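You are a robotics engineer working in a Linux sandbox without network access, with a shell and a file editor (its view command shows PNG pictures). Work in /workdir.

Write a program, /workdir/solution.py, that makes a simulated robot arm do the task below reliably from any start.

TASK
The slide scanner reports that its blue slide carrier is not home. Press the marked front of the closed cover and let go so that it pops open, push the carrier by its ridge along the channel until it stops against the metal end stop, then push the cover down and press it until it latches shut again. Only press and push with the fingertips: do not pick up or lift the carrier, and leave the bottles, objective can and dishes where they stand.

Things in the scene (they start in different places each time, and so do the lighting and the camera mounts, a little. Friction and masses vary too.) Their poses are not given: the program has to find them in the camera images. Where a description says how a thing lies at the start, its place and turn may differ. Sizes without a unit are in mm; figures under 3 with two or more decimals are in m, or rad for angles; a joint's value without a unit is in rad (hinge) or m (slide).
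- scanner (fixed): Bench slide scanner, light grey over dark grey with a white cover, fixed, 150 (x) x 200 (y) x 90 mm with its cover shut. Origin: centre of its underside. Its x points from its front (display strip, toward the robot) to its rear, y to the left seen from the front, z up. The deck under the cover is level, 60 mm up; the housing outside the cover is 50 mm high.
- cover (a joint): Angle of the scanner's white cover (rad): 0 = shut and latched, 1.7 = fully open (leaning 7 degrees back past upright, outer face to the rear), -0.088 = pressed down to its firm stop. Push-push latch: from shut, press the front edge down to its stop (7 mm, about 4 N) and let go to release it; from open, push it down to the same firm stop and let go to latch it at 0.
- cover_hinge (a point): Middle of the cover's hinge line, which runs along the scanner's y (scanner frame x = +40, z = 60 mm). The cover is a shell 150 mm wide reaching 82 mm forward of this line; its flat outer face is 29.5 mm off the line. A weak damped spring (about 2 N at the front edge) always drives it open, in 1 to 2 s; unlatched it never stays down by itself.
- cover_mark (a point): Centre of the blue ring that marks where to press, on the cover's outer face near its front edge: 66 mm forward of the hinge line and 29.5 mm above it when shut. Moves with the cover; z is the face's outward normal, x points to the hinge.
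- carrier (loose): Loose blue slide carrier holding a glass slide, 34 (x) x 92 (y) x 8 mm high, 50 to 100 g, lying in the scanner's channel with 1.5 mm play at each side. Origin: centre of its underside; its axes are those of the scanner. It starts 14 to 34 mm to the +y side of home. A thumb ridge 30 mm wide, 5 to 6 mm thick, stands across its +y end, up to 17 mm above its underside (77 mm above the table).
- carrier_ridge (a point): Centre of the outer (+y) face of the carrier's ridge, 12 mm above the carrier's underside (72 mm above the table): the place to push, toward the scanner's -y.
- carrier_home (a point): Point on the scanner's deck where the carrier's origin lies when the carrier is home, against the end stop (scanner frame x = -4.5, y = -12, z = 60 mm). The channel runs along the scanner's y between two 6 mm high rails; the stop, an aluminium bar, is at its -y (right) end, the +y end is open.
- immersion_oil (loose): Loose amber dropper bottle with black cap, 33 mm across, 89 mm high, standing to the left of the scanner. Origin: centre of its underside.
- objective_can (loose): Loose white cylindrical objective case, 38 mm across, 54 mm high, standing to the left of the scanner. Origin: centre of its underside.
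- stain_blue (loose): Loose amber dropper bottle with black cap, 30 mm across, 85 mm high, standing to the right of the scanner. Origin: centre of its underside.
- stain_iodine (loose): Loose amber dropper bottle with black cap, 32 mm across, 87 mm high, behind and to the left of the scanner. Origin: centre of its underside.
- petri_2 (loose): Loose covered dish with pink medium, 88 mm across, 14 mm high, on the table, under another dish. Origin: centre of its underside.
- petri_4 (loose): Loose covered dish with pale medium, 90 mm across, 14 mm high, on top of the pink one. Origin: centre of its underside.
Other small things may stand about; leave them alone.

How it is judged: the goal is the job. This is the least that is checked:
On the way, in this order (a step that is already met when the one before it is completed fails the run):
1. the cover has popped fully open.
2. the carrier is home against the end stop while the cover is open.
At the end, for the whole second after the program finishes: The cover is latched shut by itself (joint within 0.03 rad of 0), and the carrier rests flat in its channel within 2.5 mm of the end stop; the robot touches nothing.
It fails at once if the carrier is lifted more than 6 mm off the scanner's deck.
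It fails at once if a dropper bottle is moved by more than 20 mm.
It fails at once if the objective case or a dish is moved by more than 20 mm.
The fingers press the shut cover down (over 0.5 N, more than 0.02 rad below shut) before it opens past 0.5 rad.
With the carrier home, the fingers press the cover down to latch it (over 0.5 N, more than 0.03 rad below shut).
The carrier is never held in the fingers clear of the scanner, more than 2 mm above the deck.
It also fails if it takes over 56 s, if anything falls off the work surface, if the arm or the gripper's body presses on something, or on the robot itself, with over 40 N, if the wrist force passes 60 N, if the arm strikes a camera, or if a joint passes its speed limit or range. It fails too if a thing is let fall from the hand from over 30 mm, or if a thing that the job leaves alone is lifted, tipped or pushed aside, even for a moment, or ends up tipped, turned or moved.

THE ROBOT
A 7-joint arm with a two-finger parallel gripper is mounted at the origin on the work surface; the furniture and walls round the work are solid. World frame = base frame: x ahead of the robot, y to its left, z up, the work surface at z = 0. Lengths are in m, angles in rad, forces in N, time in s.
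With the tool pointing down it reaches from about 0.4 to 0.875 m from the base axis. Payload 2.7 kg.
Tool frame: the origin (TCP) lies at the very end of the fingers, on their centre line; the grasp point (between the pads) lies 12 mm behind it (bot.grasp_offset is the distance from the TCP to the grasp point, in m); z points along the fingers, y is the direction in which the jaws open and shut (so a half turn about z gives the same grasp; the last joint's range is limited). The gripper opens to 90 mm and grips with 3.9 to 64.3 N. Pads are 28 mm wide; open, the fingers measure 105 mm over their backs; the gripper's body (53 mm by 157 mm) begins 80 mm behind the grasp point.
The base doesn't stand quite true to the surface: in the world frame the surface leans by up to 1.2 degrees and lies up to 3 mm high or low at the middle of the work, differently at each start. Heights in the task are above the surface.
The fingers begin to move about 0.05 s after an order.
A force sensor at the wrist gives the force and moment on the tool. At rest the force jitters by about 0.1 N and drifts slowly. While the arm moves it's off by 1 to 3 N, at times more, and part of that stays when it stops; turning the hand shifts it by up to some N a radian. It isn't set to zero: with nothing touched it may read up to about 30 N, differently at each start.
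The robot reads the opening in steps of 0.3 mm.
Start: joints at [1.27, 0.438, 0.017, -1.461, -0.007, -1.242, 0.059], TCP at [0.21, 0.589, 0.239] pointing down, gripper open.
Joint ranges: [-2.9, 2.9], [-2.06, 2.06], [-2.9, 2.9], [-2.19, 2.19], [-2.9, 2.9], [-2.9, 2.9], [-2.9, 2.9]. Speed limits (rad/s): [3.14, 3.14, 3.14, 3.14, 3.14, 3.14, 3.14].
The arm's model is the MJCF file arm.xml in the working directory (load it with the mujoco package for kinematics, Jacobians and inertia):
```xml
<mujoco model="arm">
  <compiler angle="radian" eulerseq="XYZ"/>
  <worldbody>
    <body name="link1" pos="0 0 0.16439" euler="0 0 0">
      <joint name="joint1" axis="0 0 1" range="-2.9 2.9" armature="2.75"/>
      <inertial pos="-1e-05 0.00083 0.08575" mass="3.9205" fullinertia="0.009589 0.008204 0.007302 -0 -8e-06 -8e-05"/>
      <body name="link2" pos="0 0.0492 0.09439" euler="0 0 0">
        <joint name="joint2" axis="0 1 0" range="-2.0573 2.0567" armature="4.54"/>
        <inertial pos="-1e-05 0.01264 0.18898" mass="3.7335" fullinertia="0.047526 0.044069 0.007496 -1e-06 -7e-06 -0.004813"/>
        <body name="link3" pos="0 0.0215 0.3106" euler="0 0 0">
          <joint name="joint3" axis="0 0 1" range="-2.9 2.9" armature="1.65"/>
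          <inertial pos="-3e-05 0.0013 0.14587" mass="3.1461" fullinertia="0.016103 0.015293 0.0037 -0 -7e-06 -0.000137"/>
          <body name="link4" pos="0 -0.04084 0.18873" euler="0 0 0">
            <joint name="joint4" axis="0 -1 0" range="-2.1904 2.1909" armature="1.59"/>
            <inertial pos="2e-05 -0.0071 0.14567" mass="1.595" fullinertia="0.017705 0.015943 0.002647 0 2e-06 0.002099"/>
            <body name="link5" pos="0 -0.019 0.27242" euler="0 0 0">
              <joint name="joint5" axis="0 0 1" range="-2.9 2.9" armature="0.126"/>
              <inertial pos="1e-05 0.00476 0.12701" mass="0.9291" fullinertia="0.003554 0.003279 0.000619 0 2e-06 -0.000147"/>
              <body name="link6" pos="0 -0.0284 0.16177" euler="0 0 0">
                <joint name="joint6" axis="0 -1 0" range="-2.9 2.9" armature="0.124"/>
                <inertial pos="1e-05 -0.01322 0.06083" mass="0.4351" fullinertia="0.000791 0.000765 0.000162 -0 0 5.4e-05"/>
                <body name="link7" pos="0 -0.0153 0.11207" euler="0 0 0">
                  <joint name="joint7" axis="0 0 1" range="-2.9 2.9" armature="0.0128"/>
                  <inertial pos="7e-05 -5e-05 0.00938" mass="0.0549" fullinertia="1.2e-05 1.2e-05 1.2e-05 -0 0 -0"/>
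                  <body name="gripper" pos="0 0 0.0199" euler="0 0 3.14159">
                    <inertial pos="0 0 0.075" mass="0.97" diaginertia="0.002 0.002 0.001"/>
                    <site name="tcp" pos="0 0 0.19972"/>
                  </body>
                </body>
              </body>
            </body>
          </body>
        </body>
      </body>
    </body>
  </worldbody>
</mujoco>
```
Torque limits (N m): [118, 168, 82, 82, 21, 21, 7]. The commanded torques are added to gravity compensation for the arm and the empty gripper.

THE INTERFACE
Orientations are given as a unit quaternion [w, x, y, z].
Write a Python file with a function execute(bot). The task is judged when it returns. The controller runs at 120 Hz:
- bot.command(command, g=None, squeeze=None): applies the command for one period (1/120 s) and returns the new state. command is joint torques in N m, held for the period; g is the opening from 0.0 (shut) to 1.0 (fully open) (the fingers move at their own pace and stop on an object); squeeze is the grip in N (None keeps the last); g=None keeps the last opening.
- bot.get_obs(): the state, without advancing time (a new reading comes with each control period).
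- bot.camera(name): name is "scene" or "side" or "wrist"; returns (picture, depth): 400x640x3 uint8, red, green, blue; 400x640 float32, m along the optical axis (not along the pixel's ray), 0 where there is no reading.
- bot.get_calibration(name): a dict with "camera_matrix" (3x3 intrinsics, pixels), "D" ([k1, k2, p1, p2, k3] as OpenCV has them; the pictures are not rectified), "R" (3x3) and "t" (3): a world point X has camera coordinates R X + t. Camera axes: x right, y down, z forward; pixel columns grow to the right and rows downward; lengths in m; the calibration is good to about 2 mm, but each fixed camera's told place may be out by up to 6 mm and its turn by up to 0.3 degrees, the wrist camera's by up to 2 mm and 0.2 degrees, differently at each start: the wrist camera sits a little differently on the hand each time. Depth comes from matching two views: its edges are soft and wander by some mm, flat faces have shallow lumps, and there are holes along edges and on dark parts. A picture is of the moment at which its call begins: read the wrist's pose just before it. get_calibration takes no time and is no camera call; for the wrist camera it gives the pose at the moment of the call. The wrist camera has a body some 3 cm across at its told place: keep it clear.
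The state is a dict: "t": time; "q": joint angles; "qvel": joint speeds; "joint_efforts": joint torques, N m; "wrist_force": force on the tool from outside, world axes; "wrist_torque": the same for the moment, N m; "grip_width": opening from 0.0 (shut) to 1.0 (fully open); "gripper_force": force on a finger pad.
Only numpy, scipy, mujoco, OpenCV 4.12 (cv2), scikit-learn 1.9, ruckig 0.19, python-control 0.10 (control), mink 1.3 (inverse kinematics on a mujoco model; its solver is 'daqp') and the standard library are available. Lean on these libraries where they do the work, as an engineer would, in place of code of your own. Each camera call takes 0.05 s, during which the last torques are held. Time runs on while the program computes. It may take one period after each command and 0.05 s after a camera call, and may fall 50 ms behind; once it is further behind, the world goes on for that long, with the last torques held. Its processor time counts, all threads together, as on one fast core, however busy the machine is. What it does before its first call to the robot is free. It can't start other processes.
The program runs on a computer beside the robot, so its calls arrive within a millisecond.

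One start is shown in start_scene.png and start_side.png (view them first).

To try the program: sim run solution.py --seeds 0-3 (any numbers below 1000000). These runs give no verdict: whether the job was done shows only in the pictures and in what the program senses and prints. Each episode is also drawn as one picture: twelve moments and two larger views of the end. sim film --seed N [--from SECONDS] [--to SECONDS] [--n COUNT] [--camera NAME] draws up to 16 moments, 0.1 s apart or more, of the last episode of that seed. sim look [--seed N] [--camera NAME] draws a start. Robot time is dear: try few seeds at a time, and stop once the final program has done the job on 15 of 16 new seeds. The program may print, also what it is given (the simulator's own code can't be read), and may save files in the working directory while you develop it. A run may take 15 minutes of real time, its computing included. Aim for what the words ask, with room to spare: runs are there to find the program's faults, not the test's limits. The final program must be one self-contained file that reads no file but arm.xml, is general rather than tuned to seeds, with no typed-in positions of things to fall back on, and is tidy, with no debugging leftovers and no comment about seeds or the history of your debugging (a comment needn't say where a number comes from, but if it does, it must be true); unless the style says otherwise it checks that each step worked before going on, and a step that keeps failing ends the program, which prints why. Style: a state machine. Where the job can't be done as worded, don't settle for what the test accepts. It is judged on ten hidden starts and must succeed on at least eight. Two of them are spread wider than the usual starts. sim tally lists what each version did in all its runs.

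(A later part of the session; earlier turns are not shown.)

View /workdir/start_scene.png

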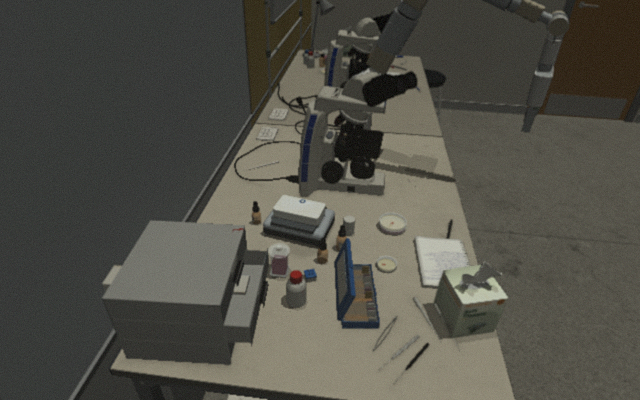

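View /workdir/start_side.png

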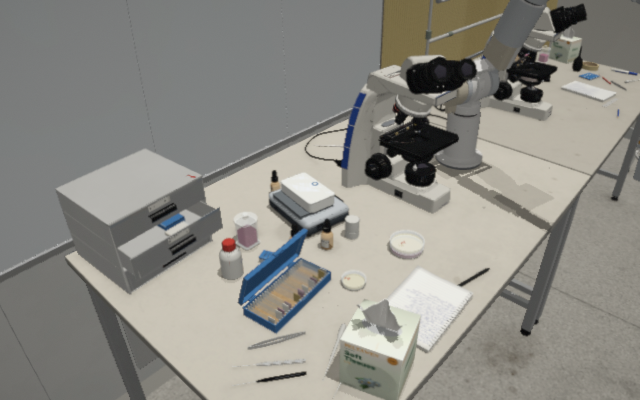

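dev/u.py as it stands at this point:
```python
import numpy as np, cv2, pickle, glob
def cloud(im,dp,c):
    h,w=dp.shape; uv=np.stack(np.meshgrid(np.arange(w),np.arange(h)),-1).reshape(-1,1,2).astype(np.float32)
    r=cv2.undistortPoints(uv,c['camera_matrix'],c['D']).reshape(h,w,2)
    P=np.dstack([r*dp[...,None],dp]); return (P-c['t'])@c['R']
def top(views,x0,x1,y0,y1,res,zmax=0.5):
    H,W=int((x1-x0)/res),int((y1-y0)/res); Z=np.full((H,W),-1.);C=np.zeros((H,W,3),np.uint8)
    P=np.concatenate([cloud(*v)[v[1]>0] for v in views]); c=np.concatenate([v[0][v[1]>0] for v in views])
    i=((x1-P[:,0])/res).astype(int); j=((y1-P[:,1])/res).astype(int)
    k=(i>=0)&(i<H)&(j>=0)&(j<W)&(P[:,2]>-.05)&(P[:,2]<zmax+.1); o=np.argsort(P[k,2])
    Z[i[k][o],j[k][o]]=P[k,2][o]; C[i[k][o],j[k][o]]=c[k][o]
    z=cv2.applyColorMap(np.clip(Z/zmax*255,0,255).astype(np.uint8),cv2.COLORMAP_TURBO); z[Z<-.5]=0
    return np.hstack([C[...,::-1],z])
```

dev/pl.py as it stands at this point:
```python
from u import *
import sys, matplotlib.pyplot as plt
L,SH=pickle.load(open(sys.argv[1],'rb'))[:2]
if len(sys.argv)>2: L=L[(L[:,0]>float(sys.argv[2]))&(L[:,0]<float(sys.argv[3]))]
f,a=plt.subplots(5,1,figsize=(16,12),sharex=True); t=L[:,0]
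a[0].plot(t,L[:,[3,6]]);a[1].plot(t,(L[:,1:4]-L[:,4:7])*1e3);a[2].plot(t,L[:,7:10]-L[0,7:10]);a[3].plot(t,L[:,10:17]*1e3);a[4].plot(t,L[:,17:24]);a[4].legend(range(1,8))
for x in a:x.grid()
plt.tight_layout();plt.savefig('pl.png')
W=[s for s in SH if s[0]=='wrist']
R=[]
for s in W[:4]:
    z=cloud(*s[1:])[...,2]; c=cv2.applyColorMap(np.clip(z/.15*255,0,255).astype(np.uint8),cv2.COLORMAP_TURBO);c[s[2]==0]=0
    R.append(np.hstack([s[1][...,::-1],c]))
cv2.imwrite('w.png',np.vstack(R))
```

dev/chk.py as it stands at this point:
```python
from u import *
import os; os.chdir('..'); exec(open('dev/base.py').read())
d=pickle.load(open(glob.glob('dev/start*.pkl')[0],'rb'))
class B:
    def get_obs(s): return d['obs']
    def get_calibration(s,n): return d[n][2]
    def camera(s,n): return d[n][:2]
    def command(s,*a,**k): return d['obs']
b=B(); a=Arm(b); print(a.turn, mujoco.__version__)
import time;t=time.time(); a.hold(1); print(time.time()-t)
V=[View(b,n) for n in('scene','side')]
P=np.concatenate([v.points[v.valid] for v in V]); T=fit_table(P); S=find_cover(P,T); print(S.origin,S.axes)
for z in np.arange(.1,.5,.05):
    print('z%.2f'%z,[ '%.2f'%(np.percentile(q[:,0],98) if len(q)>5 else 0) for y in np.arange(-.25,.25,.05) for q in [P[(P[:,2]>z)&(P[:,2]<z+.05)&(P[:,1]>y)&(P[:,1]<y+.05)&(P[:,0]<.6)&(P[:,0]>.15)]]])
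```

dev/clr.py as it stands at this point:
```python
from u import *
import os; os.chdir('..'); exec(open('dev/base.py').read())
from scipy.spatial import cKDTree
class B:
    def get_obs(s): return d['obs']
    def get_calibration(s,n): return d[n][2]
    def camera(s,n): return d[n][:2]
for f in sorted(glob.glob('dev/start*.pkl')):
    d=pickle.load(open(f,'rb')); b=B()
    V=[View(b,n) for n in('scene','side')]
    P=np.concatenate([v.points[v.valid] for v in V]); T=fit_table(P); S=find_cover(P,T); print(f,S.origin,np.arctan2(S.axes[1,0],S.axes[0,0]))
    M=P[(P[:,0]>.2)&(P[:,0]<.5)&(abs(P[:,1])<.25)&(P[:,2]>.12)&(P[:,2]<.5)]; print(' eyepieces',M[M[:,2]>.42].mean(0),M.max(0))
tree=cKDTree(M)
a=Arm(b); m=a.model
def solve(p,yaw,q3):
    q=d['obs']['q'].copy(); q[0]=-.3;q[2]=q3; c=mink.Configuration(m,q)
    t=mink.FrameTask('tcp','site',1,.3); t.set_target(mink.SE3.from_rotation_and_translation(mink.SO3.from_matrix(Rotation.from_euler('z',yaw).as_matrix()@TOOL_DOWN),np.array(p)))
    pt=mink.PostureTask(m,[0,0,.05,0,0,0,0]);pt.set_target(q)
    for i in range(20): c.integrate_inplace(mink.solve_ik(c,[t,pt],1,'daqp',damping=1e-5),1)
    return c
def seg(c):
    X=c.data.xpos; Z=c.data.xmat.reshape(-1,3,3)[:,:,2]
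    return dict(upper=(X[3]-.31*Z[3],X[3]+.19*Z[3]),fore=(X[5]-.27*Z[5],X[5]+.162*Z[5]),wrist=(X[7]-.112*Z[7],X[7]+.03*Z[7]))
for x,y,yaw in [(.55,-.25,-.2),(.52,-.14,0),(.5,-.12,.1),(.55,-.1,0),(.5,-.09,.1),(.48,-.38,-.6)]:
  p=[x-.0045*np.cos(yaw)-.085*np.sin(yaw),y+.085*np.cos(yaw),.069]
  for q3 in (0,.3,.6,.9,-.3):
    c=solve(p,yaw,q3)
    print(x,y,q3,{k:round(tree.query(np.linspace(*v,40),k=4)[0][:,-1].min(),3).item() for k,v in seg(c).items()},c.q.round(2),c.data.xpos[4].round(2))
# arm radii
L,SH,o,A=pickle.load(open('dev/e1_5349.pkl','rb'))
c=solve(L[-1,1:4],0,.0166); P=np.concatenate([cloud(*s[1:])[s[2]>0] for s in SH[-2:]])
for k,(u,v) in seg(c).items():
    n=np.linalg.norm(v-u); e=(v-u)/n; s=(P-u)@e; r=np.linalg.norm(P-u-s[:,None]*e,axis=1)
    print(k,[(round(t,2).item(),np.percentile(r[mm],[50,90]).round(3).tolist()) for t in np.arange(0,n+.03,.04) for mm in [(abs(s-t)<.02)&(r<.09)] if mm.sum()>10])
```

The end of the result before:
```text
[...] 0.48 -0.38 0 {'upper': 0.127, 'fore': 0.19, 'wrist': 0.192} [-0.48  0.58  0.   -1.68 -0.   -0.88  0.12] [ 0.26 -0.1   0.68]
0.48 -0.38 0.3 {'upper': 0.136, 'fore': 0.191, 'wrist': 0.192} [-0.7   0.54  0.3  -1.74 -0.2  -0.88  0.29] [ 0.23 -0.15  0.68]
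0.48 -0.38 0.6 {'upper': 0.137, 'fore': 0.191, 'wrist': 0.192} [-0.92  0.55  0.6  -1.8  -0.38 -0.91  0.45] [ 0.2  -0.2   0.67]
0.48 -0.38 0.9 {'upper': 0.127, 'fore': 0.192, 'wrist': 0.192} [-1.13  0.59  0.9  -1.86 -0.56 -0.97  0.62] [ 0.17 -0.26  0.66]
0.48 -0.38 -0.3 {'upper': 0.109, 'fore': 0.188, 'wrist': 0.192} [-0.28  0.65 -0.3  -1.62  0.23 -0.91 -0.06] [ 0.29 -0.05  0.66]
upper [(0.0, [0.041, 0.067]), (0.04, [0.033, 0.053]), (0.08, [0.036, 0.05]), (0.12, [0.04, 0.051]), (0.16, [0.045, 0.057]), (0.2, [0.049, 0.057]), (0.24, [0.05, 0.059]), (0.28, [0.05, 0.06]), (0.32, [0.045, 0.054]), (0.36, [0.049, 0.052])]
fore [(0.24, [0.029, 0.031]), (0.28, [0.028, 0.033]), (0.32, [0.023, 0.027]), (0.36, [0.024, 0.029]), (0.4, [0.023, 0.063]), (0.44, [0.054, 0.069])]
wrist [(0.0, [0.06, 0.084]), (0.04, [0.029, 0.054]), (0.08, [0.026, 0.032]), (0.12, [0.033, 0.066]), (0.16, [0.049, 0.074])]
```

```bash
cd /workdir; cat > solution.py <<'E'
"""Open the slide scanner, push its carrier home and latch the cover again.

The fixed cameras find the scanner and the wrist camera measures it closely.
The shut fingertips do all the work: each press or push ends on the wrist
force, and a picture confirms its result before the next state begins.
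Units are m, rad, N and s. Places are in the scanner's frame unless noted.
"""
from enum import Enum, auto

import cv2
import mink
import mujoco
import numpy as np
import ruckig
from scipy.optimize import least_squares
from scipy.spatial.transform import Rotation

# The scanner.
HOUSING_HALF = np.array([0.075, 0.100])
HOUSING_TOP = 0.050
DECK_TOP = 0.060
HINGE = np.array([0.040, 0.0, DECK_TOP])
COVER_HALF = np.array([0.041, 0.075])
COVER_LENGTH = 0.082
COVER_DEPTH = 0.0295
COVER_TOP = DECK_TOP + COVER_DEPTH
COVER_OPEN = 1.7
COVER_STOP = -0.088
MARK_REACH = 0.066
CARRIER_HOME = np.array([-0.0045, -0.012])
CARRIER_HALF = np.array([0.017, 0.046])
CARRIER_TOP = 0.068
RIDGE_TOP = 0.077

# The robot.
DT = 1 / 120
TORQUE_LIMIT = np.array([118.0, 168.0, 82.0, 82.0, 21.0, 21.0, 7.0])
TIP_HALF = np.array([0.014, 0.0075])    # the shut fingertips, along tool x and y
TOOL_DOWN = np.diag([1.0, -1.0, -1.0])  # jaws along y, wrist camera to the rear
SQUEEZE = 20.0

# The job.
LOOKOUT = np.array([-0.020, 0.0, 0.210])  # the wrist camera sees the whole deck
TRAVEL_HEIGHT = 0.300
CLEAR_HEIGHT = 0.170                      # above the sweep of the cover
PUSH_HEIGHT = 0.070                       # above the rails, below the ridge's top
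LEAN = 0.14                               # rearward lean of the hand
STANDOFF = 0.012
FREE_SPEED = 0.20
TOUCH_SPEED = 0.012
PRESS_FORCE = 11.0
PUSH_FORCE = 4.0
BUMP_FORCE = 18.0
HOME_TOLERANCE = 0.002
ATTEMPTS = 3
LATEST_START = 45.0                       # no state is begun after this time


class StepFailed(Exception):
    """A step did not have the result it should have."""


# ---------------------------------------------------------------- geometry

class Frame:
    """A right-handed frame, given by its origin and axes in the world."""

    def __init__(self, origin, axes):
        self.origin, self.axes = np.asarray(origin, float), axes

    def to_world(self, points):
        return np.asarray(points) @ self.axes.T + self.origin

    def to_local(self, points):
        return (np.asarray(points) - self.origin) @ self.axes

    def moved(self, shift, yaw=0.0):
        return Frame(self.to_world(shift), self.axes @ rotation("z", yaw))


def rotation(axis, angle):
    return Rotation.from_euler(axis, angle).as_matrix()


def cover_point(angle, reach=MARK_REACH):
    """The point of the cover's outer face that lies `reach` from the hinge."""
    return HINGE + rotation("y", angle) @ [-reach, 0.0, COVER_DEPTH]


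def box_distance(xy, half, corner=0.0):
    """Signed distance to a centred rectangle with rounded corners."""
    beyond = np.abs(xy) - half + corner
    return (np.linalg.norm(np.maximum(beyond, 0), axis=-1)
            + np.minimum(beyond.max(axis=-1), 0) - corner)


# ------------------------------------------------------------------ vision

class Camera:
    def __init__(self, bot, name):
        self.bot, self.name = bot, name
        lens = bot.get_calibration(name)
        pixels = np.dstack(np.meshgrid(np.arange(640.0), np.arange(400.0)))
        flat = cv2.undistortPoints(pixels.reshape(-1, 1, 2), lens["camera_matrix"], lens["D"])
        self.rays = np.dstack([flat.reshape(pixels.shape), np.ones(pixels.shape[:2])])

    def view(self, frame):
        pose = self.bot.get_calibration(self.name)
        rgb, depth = self.bot.camera(self.name)
        eye = frame.to_local(-pose["R"].T @ pose["t"])
        return View(rgb, depth, eye, self.rays @ (pose["R"] @ frame.axes))


class View:
    """A picture with the ray and the measured point of each pixel, in one frame."""

    def __init__(self, rgb, depth, eye, rays):
        self.rgb, self.eye, self.rays = rgb, eye, rays
        self.valid = depth > 0
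        self.points = eye + rays * depth[..., None]
        self.cloud = self.points[self.valid]

    def on_level(self, pixels, height):
        """Where the rays of some pixels meet the level plane at `height`."""
        rays = self.rays[pixels]
        return self.eye + rays * (height - self.eye[2]) / rays[:, 2:]


def fit_table(cloud):
    """The frame of the work surface, from points in the world frame."""
    points = cloud[np.hypot(cloud[:, 0], cloud[:, 1]) < 1.0][::7]
    design = np.column_stack([points[:, :2], np.ones(len(points))])
    plane = np.zeros(3)
    for band in (0.025, 0.012, 0.006, 0.004):
        near = np.abs(points[:, 2] - design @ plane) < band
        plane = np.linalg.lstsq(design[near], points[near, 2], rcond=None)[0]
    tilt = Rotation.from_rotvec([plane[1], -plane[0], 0.0])
    return Frame([0.0, 0.0, plane[2]], tilt.as_matrix())


def find_scanner(cloud):
    """The scanner's rough frame: match its stepped shape to a height map."""
    cell, corner, shape = 0.005, np.array([0.0, -0.9]), (180, 360)
    table = fit_table(cloud)
    points = table.to_local(cloud)
    cells = np.round((points[:, :2] - corner) / cell).astype(int)
    keep = np.all((cells >= 0) & (cells < shape), axis=1) & (points[:, 2] < TRAVEL_HEIGHT)
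    height = np.full(shape, -np.inf)
    np.maximum.at(height, tuple(cells[keep].T), points[keep, 2])

    def votes(low, high):
        """+1 where the height fits, -1 where it does not, 0 where it is unseen."""
        fits = (height > low - 0.008) & (height < high + 0.008)
        return np.float32(2.0 * fits - np.isfinite(height))

    cover_votes, housing_votes = votes(COVER_TOP, COVER_TOP), votes(HOUSING_TOP, DECK_TOP)
    patch = np.moveaxis(np.mgrid[-25:26, -25:26], 0, -1) * cell
    matches = []
    for yaw in np.radians(np.arange(0, 180, 5)):
        xy = patch @ rotation("z", yaw)[:2, :2]
        cover = box_distance(xy, COVER_HALF) < 0
        housing = (box_distance(xy, HOUSING_HALF) < 0) & ~cover
        score = (cv2.filter2D(cover_votes, -1, cover / cover.sum())
                 + cv2.filter2D(housing_votes, -1, housing / housing.sum())) / 2
        peak = np.unravel_index(score.argmax(), shape)
        matches.append((score[peak], yaw, peak))
    score, yaw, peak = max(matches)
    if score < 0.25:
        raise StepFailed(f"nothing on the bench has the scanner's shape (best match {score:.2f})")
    centre = corner + cell * np.array(peak)
    if centre @ [np.cos(yaw), np.sin(yaw)] < 0:  # its front is toward the robot
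        yaw -= np.pi
    return table.moved([*centre, 0.0], yaw)


def fit_shut_cover(view):
    """The scanner's shift and yaw in the view's frame, from the cover's outline."""
    central = view.valid & (np.abs(view.points[..., :2]).max(axis=-1) < 0.030)
    central &= np.abs(view.points[..., 2] - COVER_TOP) < 0.015
    if central.sum() < 500:
        raise StepFailed("the shut cover is not under the wrist camera")
    top = np.median(view.points[central, 2])
    level = np.uint8(view.valid & (np.abs(view.points[..., 2] - top) < 0.005))
    level = cv2.morphologyEx(level, cv2.MORPH_CLOSE, np.ones((3, 3)))
    level = cv2.morphologyEx(level, cv2.MORPH_OPEN, np.ones((5, 5)))
    contours, _ = cv2.findContours(level, cv2.RETR_EXTERNAL, cv2.CHAIN_APPROX_NONE)
    if not contours:
        raise StepFailed("the cover has no clear outline")
    row, column = np.argwhere(central).mean(axis=0)
    contour = max(contours, key=lambda c: cv2.pointPolygonTest(c, (column, row), True))
    outline = view.on_level((contour[:, 0, 1], contour[:, 0, 0]), top)[:, :2]

    def misfit(p):
        return box_distance((outline - p[:2]) @ rotation("z", p[2])[:2, :2], p[3:], corner=0.007)

    fit = least_squares(misfit, [*outline.mean(axis=0), 0.0, *COVER_HALF],
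                        loss="soft_l1", f_scale=0.001, x_scale="jac").x
    if np.abs(fit[3:] - COVER_HALF).max() > 0.005:
        raise StepFailed(f"the face seen, {2000 * fit[3]:.0f} x {2000 * fit[4]:.0f} mm, is not the cover")
    return np.array([fit[0], fit[1], top - COVER_TOP]), fit[2]


def measure_cover_angle(view):
    """The angle at which the cover's outer and front faces best fit the depth."""
    points = view.cloud - HINGE
    points = points[(np.abs(points[:, 1]) < 0.8 * COVER_HALF[1]) & (points[:, 2] > 0.020)
                    & (np.hypot(points[:, 0], points[:, 2]) < 0.095)][::3]
    angles = np.arange(COVER_STOP, COVER_OPEN + 0.15, 0.01)
    support = []
    for angle in angles:
        shell = (points @ rotation("y", angle))[:, ::2] - [-COVER_LENGTH / 2, COVER_DEPTH / 2]
        distance = box_distance(shell, np.array([COVER_LENGTH, COVER_DEPTH]) / 2)
        support.append(np.exp(-(distance / 0.003) ** 2).sum())
    if max(support) < 200:
        raise StepFailed("the cover cannot be seen")
    return angles[np.argmax(support)]


def measure_carrier_gap(view):
    """How far the carrier is from home, from the two ends of its blue frame."""
    red, _, blue = cv2.split(cv2.GaussianBlur(np.float32(view.rgb), (3, 3), 0.6))
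    pixels = (blue > 1.6 * red) & (blue > red + 10)
    low, high = view.on_level(pixels, CARRIER_TOP), view.on_level(pixels, RIDGE_TOP)
    inside = (np.abs(low[:, 0] - CARRIER_HOME[0]) < CARRIER_HALF[0] + 0.002) & (np.abs(low[:, 1]) < 0.085)
    if inside.sum() < 100:
        raise StepFailed("no blue carrier is seen in the channel")
    stop_end, ridge_end = np.sort(low[inside, 1])[8], np.sort(high[inside, 1])[-9]
    if abs(ridge_end - stop_end - 2 * CARRIER_HALF[1]) > 0.008:
        raise StepFailed(f"the blue thing in the channel is {1000 * (ridge_end - stop_end):.0f} mm long")
    return (stop_end + ridge_end) / 2 - CARRIER_HOME[1]


# ------------------------------------------------------------------ motion

def progress(length, speed, acceleration=1.0):
    """The share of a path covered at each period of a jerk-limited move."""
    goal = ruckig.InputParameter(1)
    goal.current_position, goal.target_position = [0.0], [length]
    goal.max_velocity, goal.max_acceleration = [speed], [acceleration]
    goal.max_jerk = [10 * acceleration]
    trajectory = ruckig.Trajectory(1)
    ruckig.Ruckig(1).calculate(goal, trajectory)
    for t in np.arange(DT, trajectory.duration + DT, DT):
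        yield trajectory.at_time(min(t, trajectory.duration))[0][0] / length


class Arm:
    """Tracks tool poses in the world frame with computed torques."""

    BANDWIDTH = np.array([26.0, 26.0, 26.0, 26.0, 32.0, 32.0, 36.0])
    DAMPING_RATIO = 0.75
    INTEGRAL_RATE = 4.0
    FRICTION = np.array([4.5, 8.0, 3.5, 3.5, 0.9, 1.0, 0.1])

    def __init__(self, bot):
        self.bot = bot
        self.model = mujoco.MjModel.from_xml_path("arm.xml")
        self.model.opt.gravity[:] = 0  # the robot compensates gravity itself
        self.data = mujoco.MjData(self.model)
        obs = bot.get_obs()
        self.force = np.array(obs["wrist_force"])
        self._sense(obs)
        self.rest_force = self.force
        self.plan = mink.Configuration(self.model, np.array(obs["q"]))
        self.plan_speed = np.zeros(7)
        self.integral = np.zeros(7)
        self.tool_task = mink.FrameTask("tcp", "site", position_cost=1.0, orientation_cost=0.3)
        self.elbow_task = mink.PostureTask(self.model, [0, 0, 0.02, 0, 0, 0, 0], gain=0.01)
        self.elbow_task.set_target(obs["q"])
        self.target = self.tip
        self.attitude = self.data.site("tcp").xmat.reshape(3, 3).copy()

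    @property
    def load(self):
        """The force on the tool since the last tare."""
        return self.force - self.rest_force

    def _sense(self, obs):
        self.data.qpos[:], self.data.qvel[:] = obs["q"], obs["qvel"]
        mujoco.mj_forward(self.model, self.data)
        self.tip = self.data.site("tcp").xpos.copy()
        self.force = self.force + 0.4 * (obs["wrist_force"] - self.force)

    def _apply(self, torque):
        torque = np.clip(torque, -TORQUE_LIMIT / 2, TORQUE_LIMIT / 2)
        self._sense(self.bot.command(torque, g=0.0, squeeze=SQUEEZE))

    def _inertia_times(self, vector):
        product = np.zeros(7)
        mujoco.mj_mulM(self.model, self.data, product, vector)
        return product

    def _track(self, target, attitude):
        """One control period toward a tool pose."""
        self.target, self.attitude = target, attitude
        self.tool_task.set_target(
            mink.SE3.from_rotation_and_translation(mink.SO3.from_matrix(attitude), target))
        speed = mink.solve_ik(self.plan, [self.tool_task, self.elbow_task], DT, "daqp", damping=1e-6)
        root = np.sqrt(self.BANDWIDTH)
        spring = self.BANDWIDTH * self._inertia_times(self.BANDWIDTH * (self.plan.q - self.data.qpos))
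        damper = 2 * self.DAMPING_RATIO * root * self._inertia_times(root * (self.plan_speed - self.data.qvel))
        forward = (self._inertia_times((speed - self.plan_speed) / DT) + self.data.qfrc_bias
                   + self.FRICTION * np.tanh(speed / 0.005))
        self.integral = np.clip(self.integral + self.INTEGRAL_RATE * DT * spring,
                                -0.15 * TORQUE_LIMIT, 0.15 * TORQUE_LIMIT)
        self.plan.integrate_inplace(speed, DT)
        self.plan_speed = speed
        self._apply(forward + spring + damper + self.integral)

    def hold(self, duration):
        for _ in range(round(duration / DT)):
            self._track(self.target, self.attitude)

    def tare(self):
        """Come to rest, touching nothing, and take the wrist force as zero."""
        self.hold(0.3)
        self.rest_force = self.force

    def relax(self):
        """Rest on gravity compensation and friction, safe while the program computes."""
        self.hold(0.2)
        self.integral = np.zeros(7)
        self._apply(np.zeros(7))

    def follow(self, path, speed, attitude=None, until=None):
        """Follow path(s), s from 0 to 1; return whether `until` ended the move."""
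        start_attitude, start_force = self.attitude, self.force
        turn = np.zeros(3)
        if attitude is not None:
            turn = Rotation.from_matrix(attitude @ start_attitude.T).as_rotvec()
        length = np.linalg.norm(np.diff([path(s) for s in np.linspace(0, 1, 12)], axis=0), axis=1).sum()
        for s in progress(max(length, 0.2 * np.linalg.norm(turn), 1e-4), speed):
            self._track(path(s), Rotation.from_rotvec(s * turn).as_matrix() @ start_attitude)
            if until is not None and until():
                return True
            if np.linalg.norm(self.force - start_force) > BUMP_FORCE and np.linalg.norm(self.load) > BUMP_FORCE:
                raise StepFailed("the hand met something in its way")
        return False

    def move(self, goal, speed, attitude=None, until=None):
        start = self.target
        return self.follow(lambda s: start + s * (goal - start), speed, attitude, until)

    def swing(self, goal, speed, attitude):
        """Go round the base to the goal's bearing and height, never drawing inward."""
        start, end = (np.array([np.hypot(x, y), np.arctan2(y, x), z]) for x, y, z in (self.target, goal))
        end[0] = max(start[0], end[0])

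        def path(s):
            radius, bearing, height = start + s * (end - start)
            return np.array([radius * np.cos(bearing), radius * np.sin(bearing), height])

        self.follow(path, speed, attitude)


# ----------------------------------------------------------- state machine

class State(Enum):
    FIND_SCANNER = auto()
    MEASURE_SCANNER = auto()
    OPEN_COVER = auto()
    PUSH_CARRIER = auto()
    CLOSE_COVER = auto()
    DONE = auto()


class Job:
    """Each state's method returns the next state, or raises StepFailed to be tried again."""

    def __init__(self, bot):
        self.bot = bot
        self.cameras = {name: Camera(bot, name) for name in ("scene", "side", "wrist")}
        self.arm = Arm(bot)
        self.scanner = None

    def run(self):
        steps = {State.FIND_SCANNER: self.find_scanner,
                 State.MEASURE_SCANNER: self.measure_scanner,
                 State.OPEN_COVER: self.open_cover,
                 State.PUSH_CARRIER: self.push_carrier,
                 State.CLOSE_COVER: self.close_cover}
        state, failures = State.FIND_SCANNER, 0
        while state is not State.DONE:
            if self.bot.get_obs()["t"] > LATEST_START:
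                print(f"Stopped: no time is left for {state.name}.")
                return
            try:
                state, failures = steps[state](), 0
            except StepFailed as reason:
                failures += 1
                print(f"{state.name} failed (attempt {failures} of {ATTEMPTS}): {reason}.")
                if not self.withdraw() or failures == ATTEMPTS:
                    print(f"Stopped in {state.name}: {reason}.")
                    return
        print("Done: the carrier is home and the cover is latched.")

    # States.

    def find_scanner(self):
        self.arm.relax()
        world = Frame(np.zeros(3), np.eye(3))
        self.scanner = find_scanner(np.vstack([self.cameras[name].view(world).cloud
                                               for name in ("scene", "side")]))
        self.arm.swing(self.scanner.to_world([0.0, 0.0, TRAVEL_HEIGHT]), 0.5, self.attitude())
        self.arm.tare()
        return State.MEASURE_SCANNER

    def measure_scanner(self):
        for _ in range(3):
            shift, yaw = fit_shut_cover(self.look())
            self.scanner = self.scanner.moved(shift, yaw)
            if np.linalg.norm(shift) < 0.002 and abs(yaw) < 0.02:
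                return State.OPEN_COVER
        raise StepFailed("successive pictures disagree on the scanner's place")

    def open_cover(self):
        if measure_cover_angle(self.look()) < 0.1:
            start = STANDOFF / MARK_REACH
            self.move(cover_point(start))
            self.arm.tare()
            stop_height = self.press_cover(cover_point, start)
            # The firm stop gives the scanner's height free of the camera's error.
            self.scanner = self.scanner.moved([0.0, 0.0, stop_height - cover_point(COVER_STOP)[2]])
        self.move(LOOKOUT)
        for _ in range(4):
            self.arm.hold(0.6)
            angle = measure_cover_angle(self.look())
            if angle > COVER_OPEN - 0.08:
                print(f"The cover is open at {angle:.2f} rad.")
                return State.PUSH_CARRIER
            if angle < 0.1:
                break
        raise StepFailed(f"the cover stays at {angle:.2f} rad")

    def push_carrier(self):
        gap = measure_carrier_gap(self.look())
        print(f"The carrier is {1000 * gap:.1f} mm from home.")
        x = CARRIER_HOME[0]
        home_y = CARRIER_HOME[1] + CARRIER_HALF[1] + TIP_HALF[1]
        start_y = home_y + gap + STANDOFF
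        # The lean keeps the wrist away from tall things in front of the scanner.
        self.move([x, start_y, CLEAR_HEIGHT], lean=LEAN)
        self.move([x, start_y, RIDGE_TOP + STANDOFF], lean=LEAN)
        self.lower([x, start_y, PUSH_HEIGHT])
        stopped = self.move([x, home_y - 0.008, PUSH_HEIGHT], TOUCH_SPEED, LEAN,
                            until=lambda: self.load()[1] > PUSH_FORCE)
        self.arm.hold(0.15)
        # Back off first, so that the rising fingers cannot drag the ridge up.
        clear_y = self.tip()[1] + STANDOFF
        self.move([x, clear_y, PUSH_HEIGHT], 0.04, LEAN)
        self.move([x, clear_y, CLEAR_HEIGHT], lean=LEAN)
        gap = measure_carrier_gap(self.look())
        if not stopped:
            raise StepFailed("the end stop was not felt")
        if gap > HOME_TOLERANCE:
            raise StepFailed(f"the carrier stopped {1000 * gap:.1f} mm short of home")
        print(f"The carrier is against the end stop, seen {1000 * gap:+.1f} mm from home.")
        return State.CLOSE_COVER

    def close_cover(self):
        def tip_at(angle):
            """The tool's place when the fingertips' front edge is on the mark."""
            return cover_point(angle) + [TIP_HALF[0], 0.0, 0.0]

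        nearly_shut = 0.08
        behind = tip_at(COVER_OPEN) + [STANDOFF, 0.0, 0.0]
        self.move([*behind[:2], CLEAR_HEIGHT], lean=LEAN)
        self.move([*behind[:2], DECK_TOP + COVER_LENGTH + STANDOFF], lean=LEAN)
        self.lower(behind)
        self.move(tip_at(COVER_OPEN), 0.03, LEAN)
        if self.sweep(tip_at, COVER_OPEN, nearly_shut, 0.06,
                      until=lambda: np.linalg.norm(self.load()) > PRESS_FORCE):
            raise StepFailed("something blocks the cover")
        self.press_cover(tip_at, nearly_shut)
        self.move(LOOKOUT)
        self.arm.hold(0.5)
        angle = measure_cover_angle(self.look())
        if abs(angle) > 0.1:
            self.arm.hold(1.0)
            raise StepFailed(f"the cover did not latch and is at {angle:.2f} rad")
        print(f"The cover stays shut, seen at {angle:+.2f} rad.")
        return State.DONE

    # Actions and readings, in the scanner's frame.

    def tip(self):
        return self.scanner.to_local(self.arm.tip)

    def load(self):
        return self.arm.load @ self.scanner.axes

    def attitude(self, lean=0.0):
        return self.scanner.axes @ rotation("y", lean) @ TOOL_DOWN

    def move(self, goal, speed=FREE_SPEED, lean=0.0, until=None):
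        return self.arm.move(self.scanner.to_world(goal), speed, self.attitude(lean), until)

    def sweep(self, tip_at, start, end, speed, until=None):
        """Move with the cover between two of its angles, ending with the hand upright."""
        return self.arm.follow(lambda s: self.scanner.to_world(tip_at(start + s * (end - start))),
                               speed, self.attitude(), until)

    def lower(self, goal):
        """Lower the leaning fingers gently to a place that should be free."""
        self.arm.tare()
        if self.move(goal, 0.03, LEAN, until=lambda: self.load()[2] > PUSH_FORCE):
            raise StepFailed("the fingers landed on something on their way down")
        self.arm.tare()

    def press_cover(self, tip_at, start):
        """Press the cover to its firm stop and ease off; return the tip's height at the stop."""
        stopped = self.sweep(tip_at, start, 2 * COVER_STOP, TOUCH_SPEED,
                             until=lambda: self.load()[2] > PRESS_FORCE)
        self.arm.hold(0.2)
        height = self.tip()[2]
        self.move(tip_at(0.04), 0.03)
        if not stopped:
            raise StepFailed("the cover's firm stop was not felt")
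        return height

    def look(self):
        self.move(LOOKOUT)
        self.arm.relax()
        return self.cameras["wrist"].view(self.scanner)

    def withdraw(self):
        """Lift the hand clear of the scanner; return whether that was possible."""
        x, y, z = self.arm.target
        try:
            self.arm.hold(0.1)
            self.arm.move(np.array([x, y, max(z, LOOKOUT[2])]), FREE_SPEED)
        except StepFailed as reason:
            print(f"The hand cannot be lifted clear: {reason}.")
            return False
        return True


def execute(bot):
    Job(bot).run()
E
cat > dev/wrap.py <<'E'

# ---- development logging
import pickle
LOG=[];SHOTS=[]
_ap=Arm._apply
def _apply(s,tau):
    _ap(s,tau); o=s.bot.get_obs()
    LOG.append(np.r_[o['t'],s.tip,s.target,o['wrist_force'],s.plan.q-o['q'],tau])
Arm._apply=_apply
class Spy:
    def __init__(s,b): s.b=b
    def __getattr__(s,n): return getattr(s.b,n)
    def camera(s,n):
        c=s.b.get_calibration(n); r=s.b.camera(n); SHOTS.append((n,*r,c)); return r
def spy(owner,name):
    f=owner[name] if isinstance(owner,dict) else getattr(owner,name)
    def g(*a,**k):
        r=f(*a,**k); print('  ',name,np.round(np.hstack([r]if np.isscalar(r) else r),4)); return r
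    owner.__setitem__(name,g) if isinstance(owner,dict) else setattr(owner,name,g)
spy(globals(),'fit_shut_cover');spy(Job,'press_cover')
_mv=Job.move
def mv(s,*a,**k):
    r=_mv(s,*a,**k)
    if r: print('   contact at',(s.tip()*1e3).round(1))
    return r
Job.move=mv
def execute(bot):
    j=Job(Spy(bot))
    try: j.run()
    finally:
        S=j.scanner; f='dev/r_%d_%d.pkl'%(S.origin[0]*1e3,-S.origin[1]*1e3); print(f,'yaw %.2f'%np.arctan2(S.axes[1,0],S.axes[0,0]))
        pickle.dump((np.array(LOG),SHOTS,S.origin,S.axes),open(f,'wb'))
E
cat > dev/off.py <<'E'
import sys; sys.path[:0]=['.','dev']; sys.dont_write_bytecode=True
from u import *
import time
src=open('solution.py').read().replace("    if score < 0.25:","    print('score',score,'other',max([m[0] for m in matches if np.abs(np.subtract(m[2],peak)).max()>15]+[-9]))\n    if score < 0.25:").replace("    if np.abs(fit[3:]","    print('fit',fit)\n    if np.abs(fit[3:]").replace("    if max(support)","    print('support',max(support),len(points))\n    if max(support)").replace("    if abs(ridge_end","    print('ends',stop_end,ridge_end,inside.sum(),np.percentile(low[inside,0],[2,98]).mean())\n    if abs(ridge_end")
exec(src)
class B:
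    def get_calibration(s,n): return d[n][2]
    def camera(s,n): return d[n][:2]
W=Frame(np.zeros(3),np.eye(3))
if __name__=='__main__':
  for f in sorted(glob.glob('dev/start*.pkl')):
    d=pickle.load(open(f,'rb')); P=np.vstack([Camera(B(),n).view(W).cloud for n in('scene','side')]);t=time.process_time();S=find_scanner(P);print(S.origin,np.arctan2(S.axes[1,0],S.axes[0,0]),time.process_time()-t)
    try: find_scanner(P[np.abs(S.to_local(P)[:,:2]).max(1)>.11])
    except StepFailed as e: print(e)
  L,SH,o,A=pickle.load(open('dev/e1_5349.pkl','rb')); S=Frame(o,A); w=[s[1:] for s in SH if s[0]=='wrist']
  d={'wrist':w[0]}; C=Camera(B(),'wrist'); S=S.moved(*fit_shut_cover(C.view(S))); print(measure_cover_angle(C.view(S)))
  d={'wrist':w[1]}; print(measure_cover_angle(C.view(S)),measure_carrier_gap(C.view(S)))
E
python dev/off.py
```

```text
score 0.6076895 other -9
[ 0.53991943 -0.26999246 -0.00154459] 1.3340447928277033e-05 0.626701943
score 0.0014164306 other 0.0014124294
nothing on the bench has the scanner's shape (best match 0.00)
score 0.6327304 other -9
[ 0.51997984 -0.30997642  0.0012686 ] -0.6108521469052198 0.631235126
score 0.0021246457 other 0.0007082153
nothing on the bench has the scanner's shape (best match 0.00)
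score 0.581643 other -9
[ 5.24984405e-01 -1.10001149e-01 -3.34744447e-04] -2.2236304062748967e-06 0.594395413
score 0.00295858 other 0.0007082153
nothing on the bench has the scanner's shape (best match 0.00)
fit [-0.0025     -0.00153589  0.01549349  0.04137056  0.0734673 ]
support 4269.921270472652 4537
0.00199999999999996
support 2687.8701717990007 3432
ends -0.03429444123451548 0.05549605205757474 865 -0.006180011012690866
1.681999999999999 0.02260080541152963
```

```bash
cd /workdir; cat solution.py dev/wrap.py > dev/run2.py; sim run dev/run2.py --seeds 0; cd dev; python pl.py $(ls -t r_*.pkl | head -1); cp $(ls -t ../pics/film* | head -1) film.png
```

View /workdir/dev/pl.png

View /workdir/dev/film.png

```text
seed 0: ran (30.81 s, 0.39 s of it while the program computed)
  peaks (forces smoothed over 0.04 s; joint_speed as a share of its limit): {'wrist_N': 15.5, 'joint_speed': 0.26}
  printed:
       fit_shut_cover [ 0.0021 -0.0123 -0.0033  0.0213]
       fit_shut_cover [-0.     0.    -0.    -0.002]
       press_cover [0.0822]
    The cover is open at 1.65 rad.
    The carrier is 32.3 mm from home.
       contact at [-4.5 41.5 70. ]
    The carrier is against the end stop, seen +0.2 mm from home.
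       press_cover [0.0849]
    The cover stays shut, seen at +0.02 rad.
    Done: the carrier is home and the cover is latched.
    dev/r_514_231.pkl yaw -0.59
seed 0 drawn, picture: /workdir/pics/film_6_0.png
1 run
```

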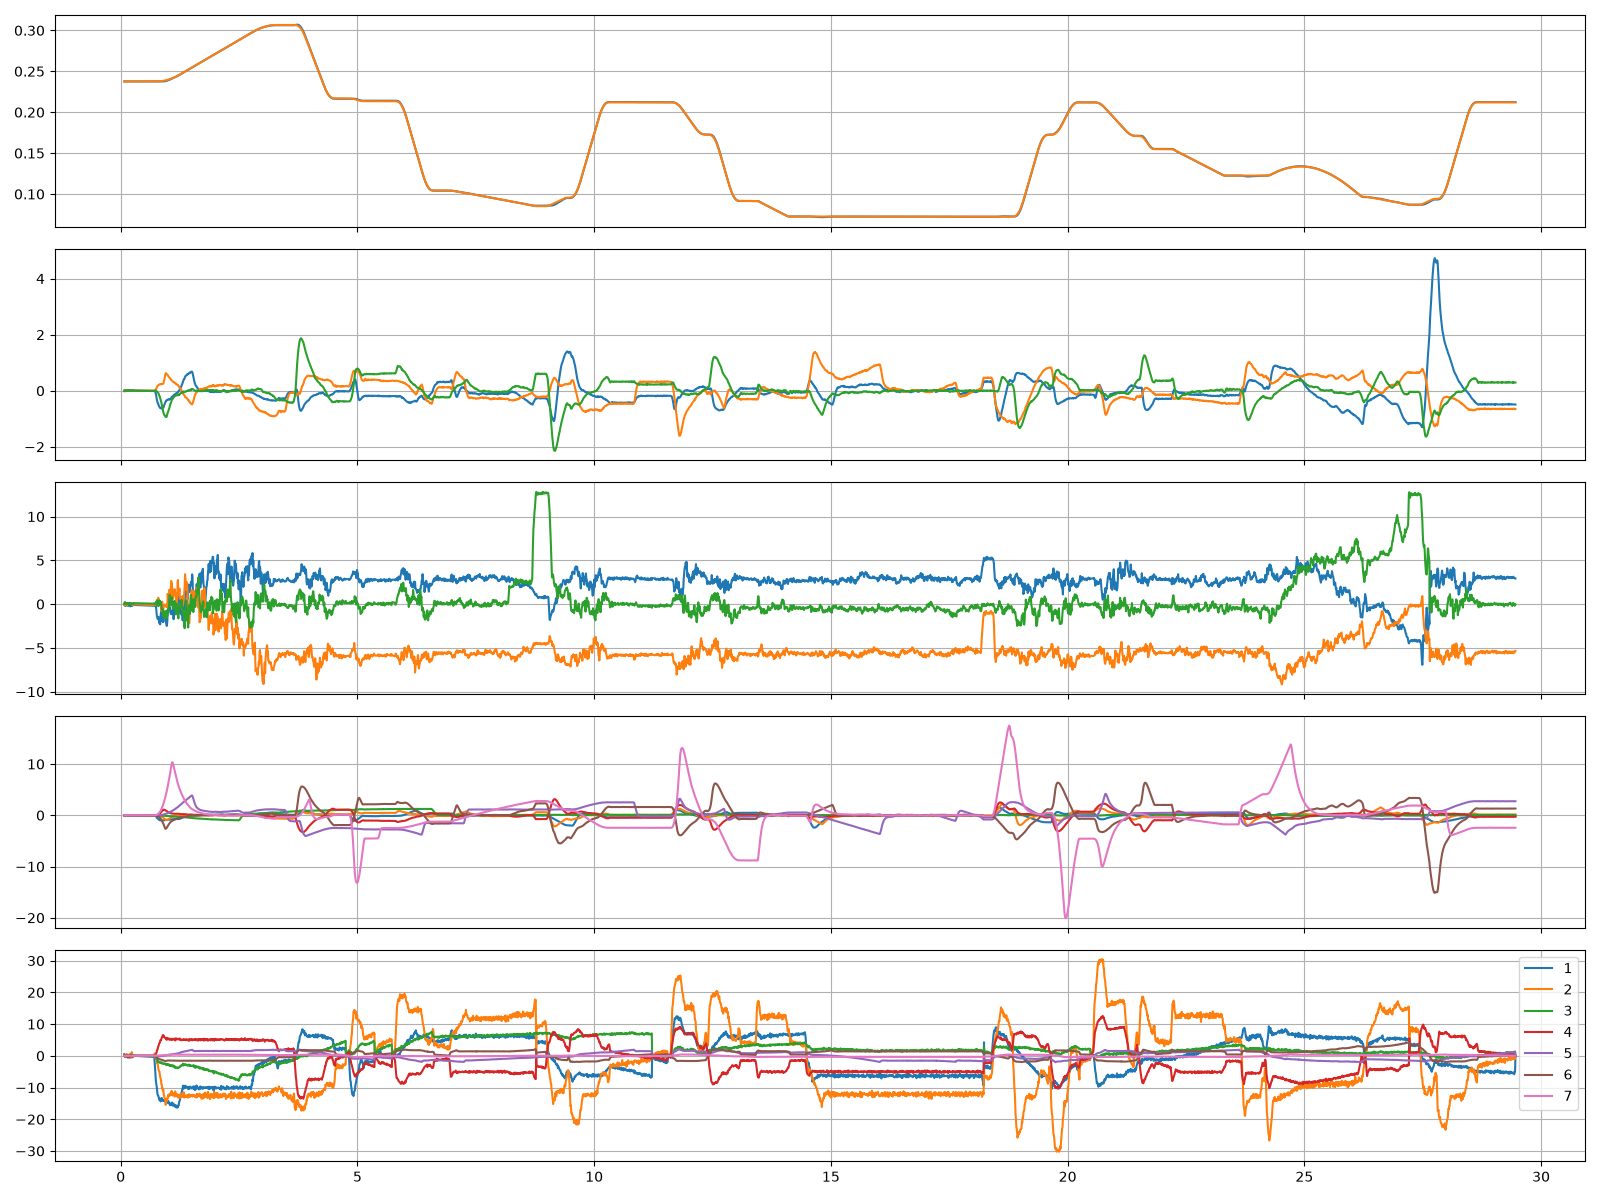

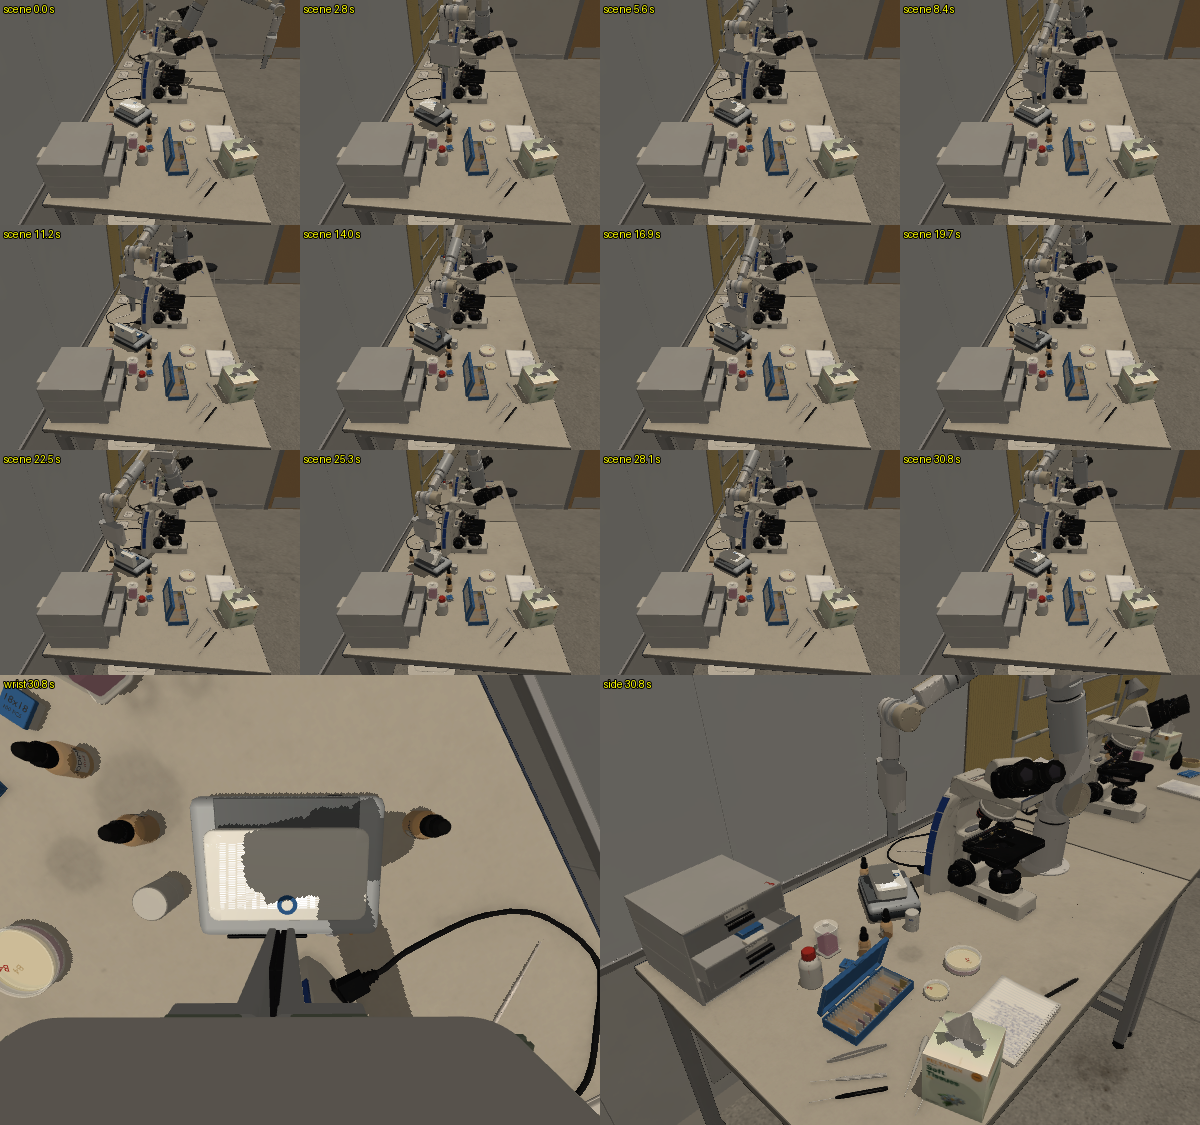

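```bash
cd /workdir; sim film --seed 0 --from 24.5 --to 28.5 --n 12 --camera wrist; cp $(ls -t pics/* | head -1) dev/film.png; cd dev; cat > c.py <<'E'
from u import *
import sys,matplotlib.pyplot as plt
L=pickle.load(open('e1_5349.pkl','rb'))[0]
for a,b in[(6.2,6.4),(6.8,6.88),(6.98,7.1)]:
    m=(L[:,0]>a)&(L[:,0]<b);print(L[m,7:10].mean(0),L[m,-3:].mean(0))
L,SH,o,A=pickle.load(open(sys.argv[1],'rb'));t=L[:,0]
p=(L[:,1:4]-o)@A*1e3;F=(L[:,7:10]-L[-1,7:10])@A
f,a=plt.subplots(2,2,figsize=(16,9))
for i,(u,v) in enumerate([(7.5,10),(t[-1]-6,t[-1]-1)]):
    m=(t>u)&(t<v);a[0,i].plot(t[m],F[m]);a[1,i].plot(t[m],p[m,0]+100,t[m],p[m,2])
for x in a.flat:x.grid()
plt.tight_layout();plt.savefig('pl.png')
E
python c.py r_514_231.pkl
```

View /workdir/dev/pl.png

View /workdir/dev/film.png

```text
picture: /workdir/pics/part_0_0.png
[-2.12322565 -8.65591261 -3.92534145] [-0.03202198  0.05992944 -0.14900371]
[-7.80599286 -9.7387529   1.54138398] [-0.28879061  1.35980474 -0.14706567]
[-8.61549576 -9.52407744  7.13585832] [-0.1871332   1.52471948 -0.13745369]
```

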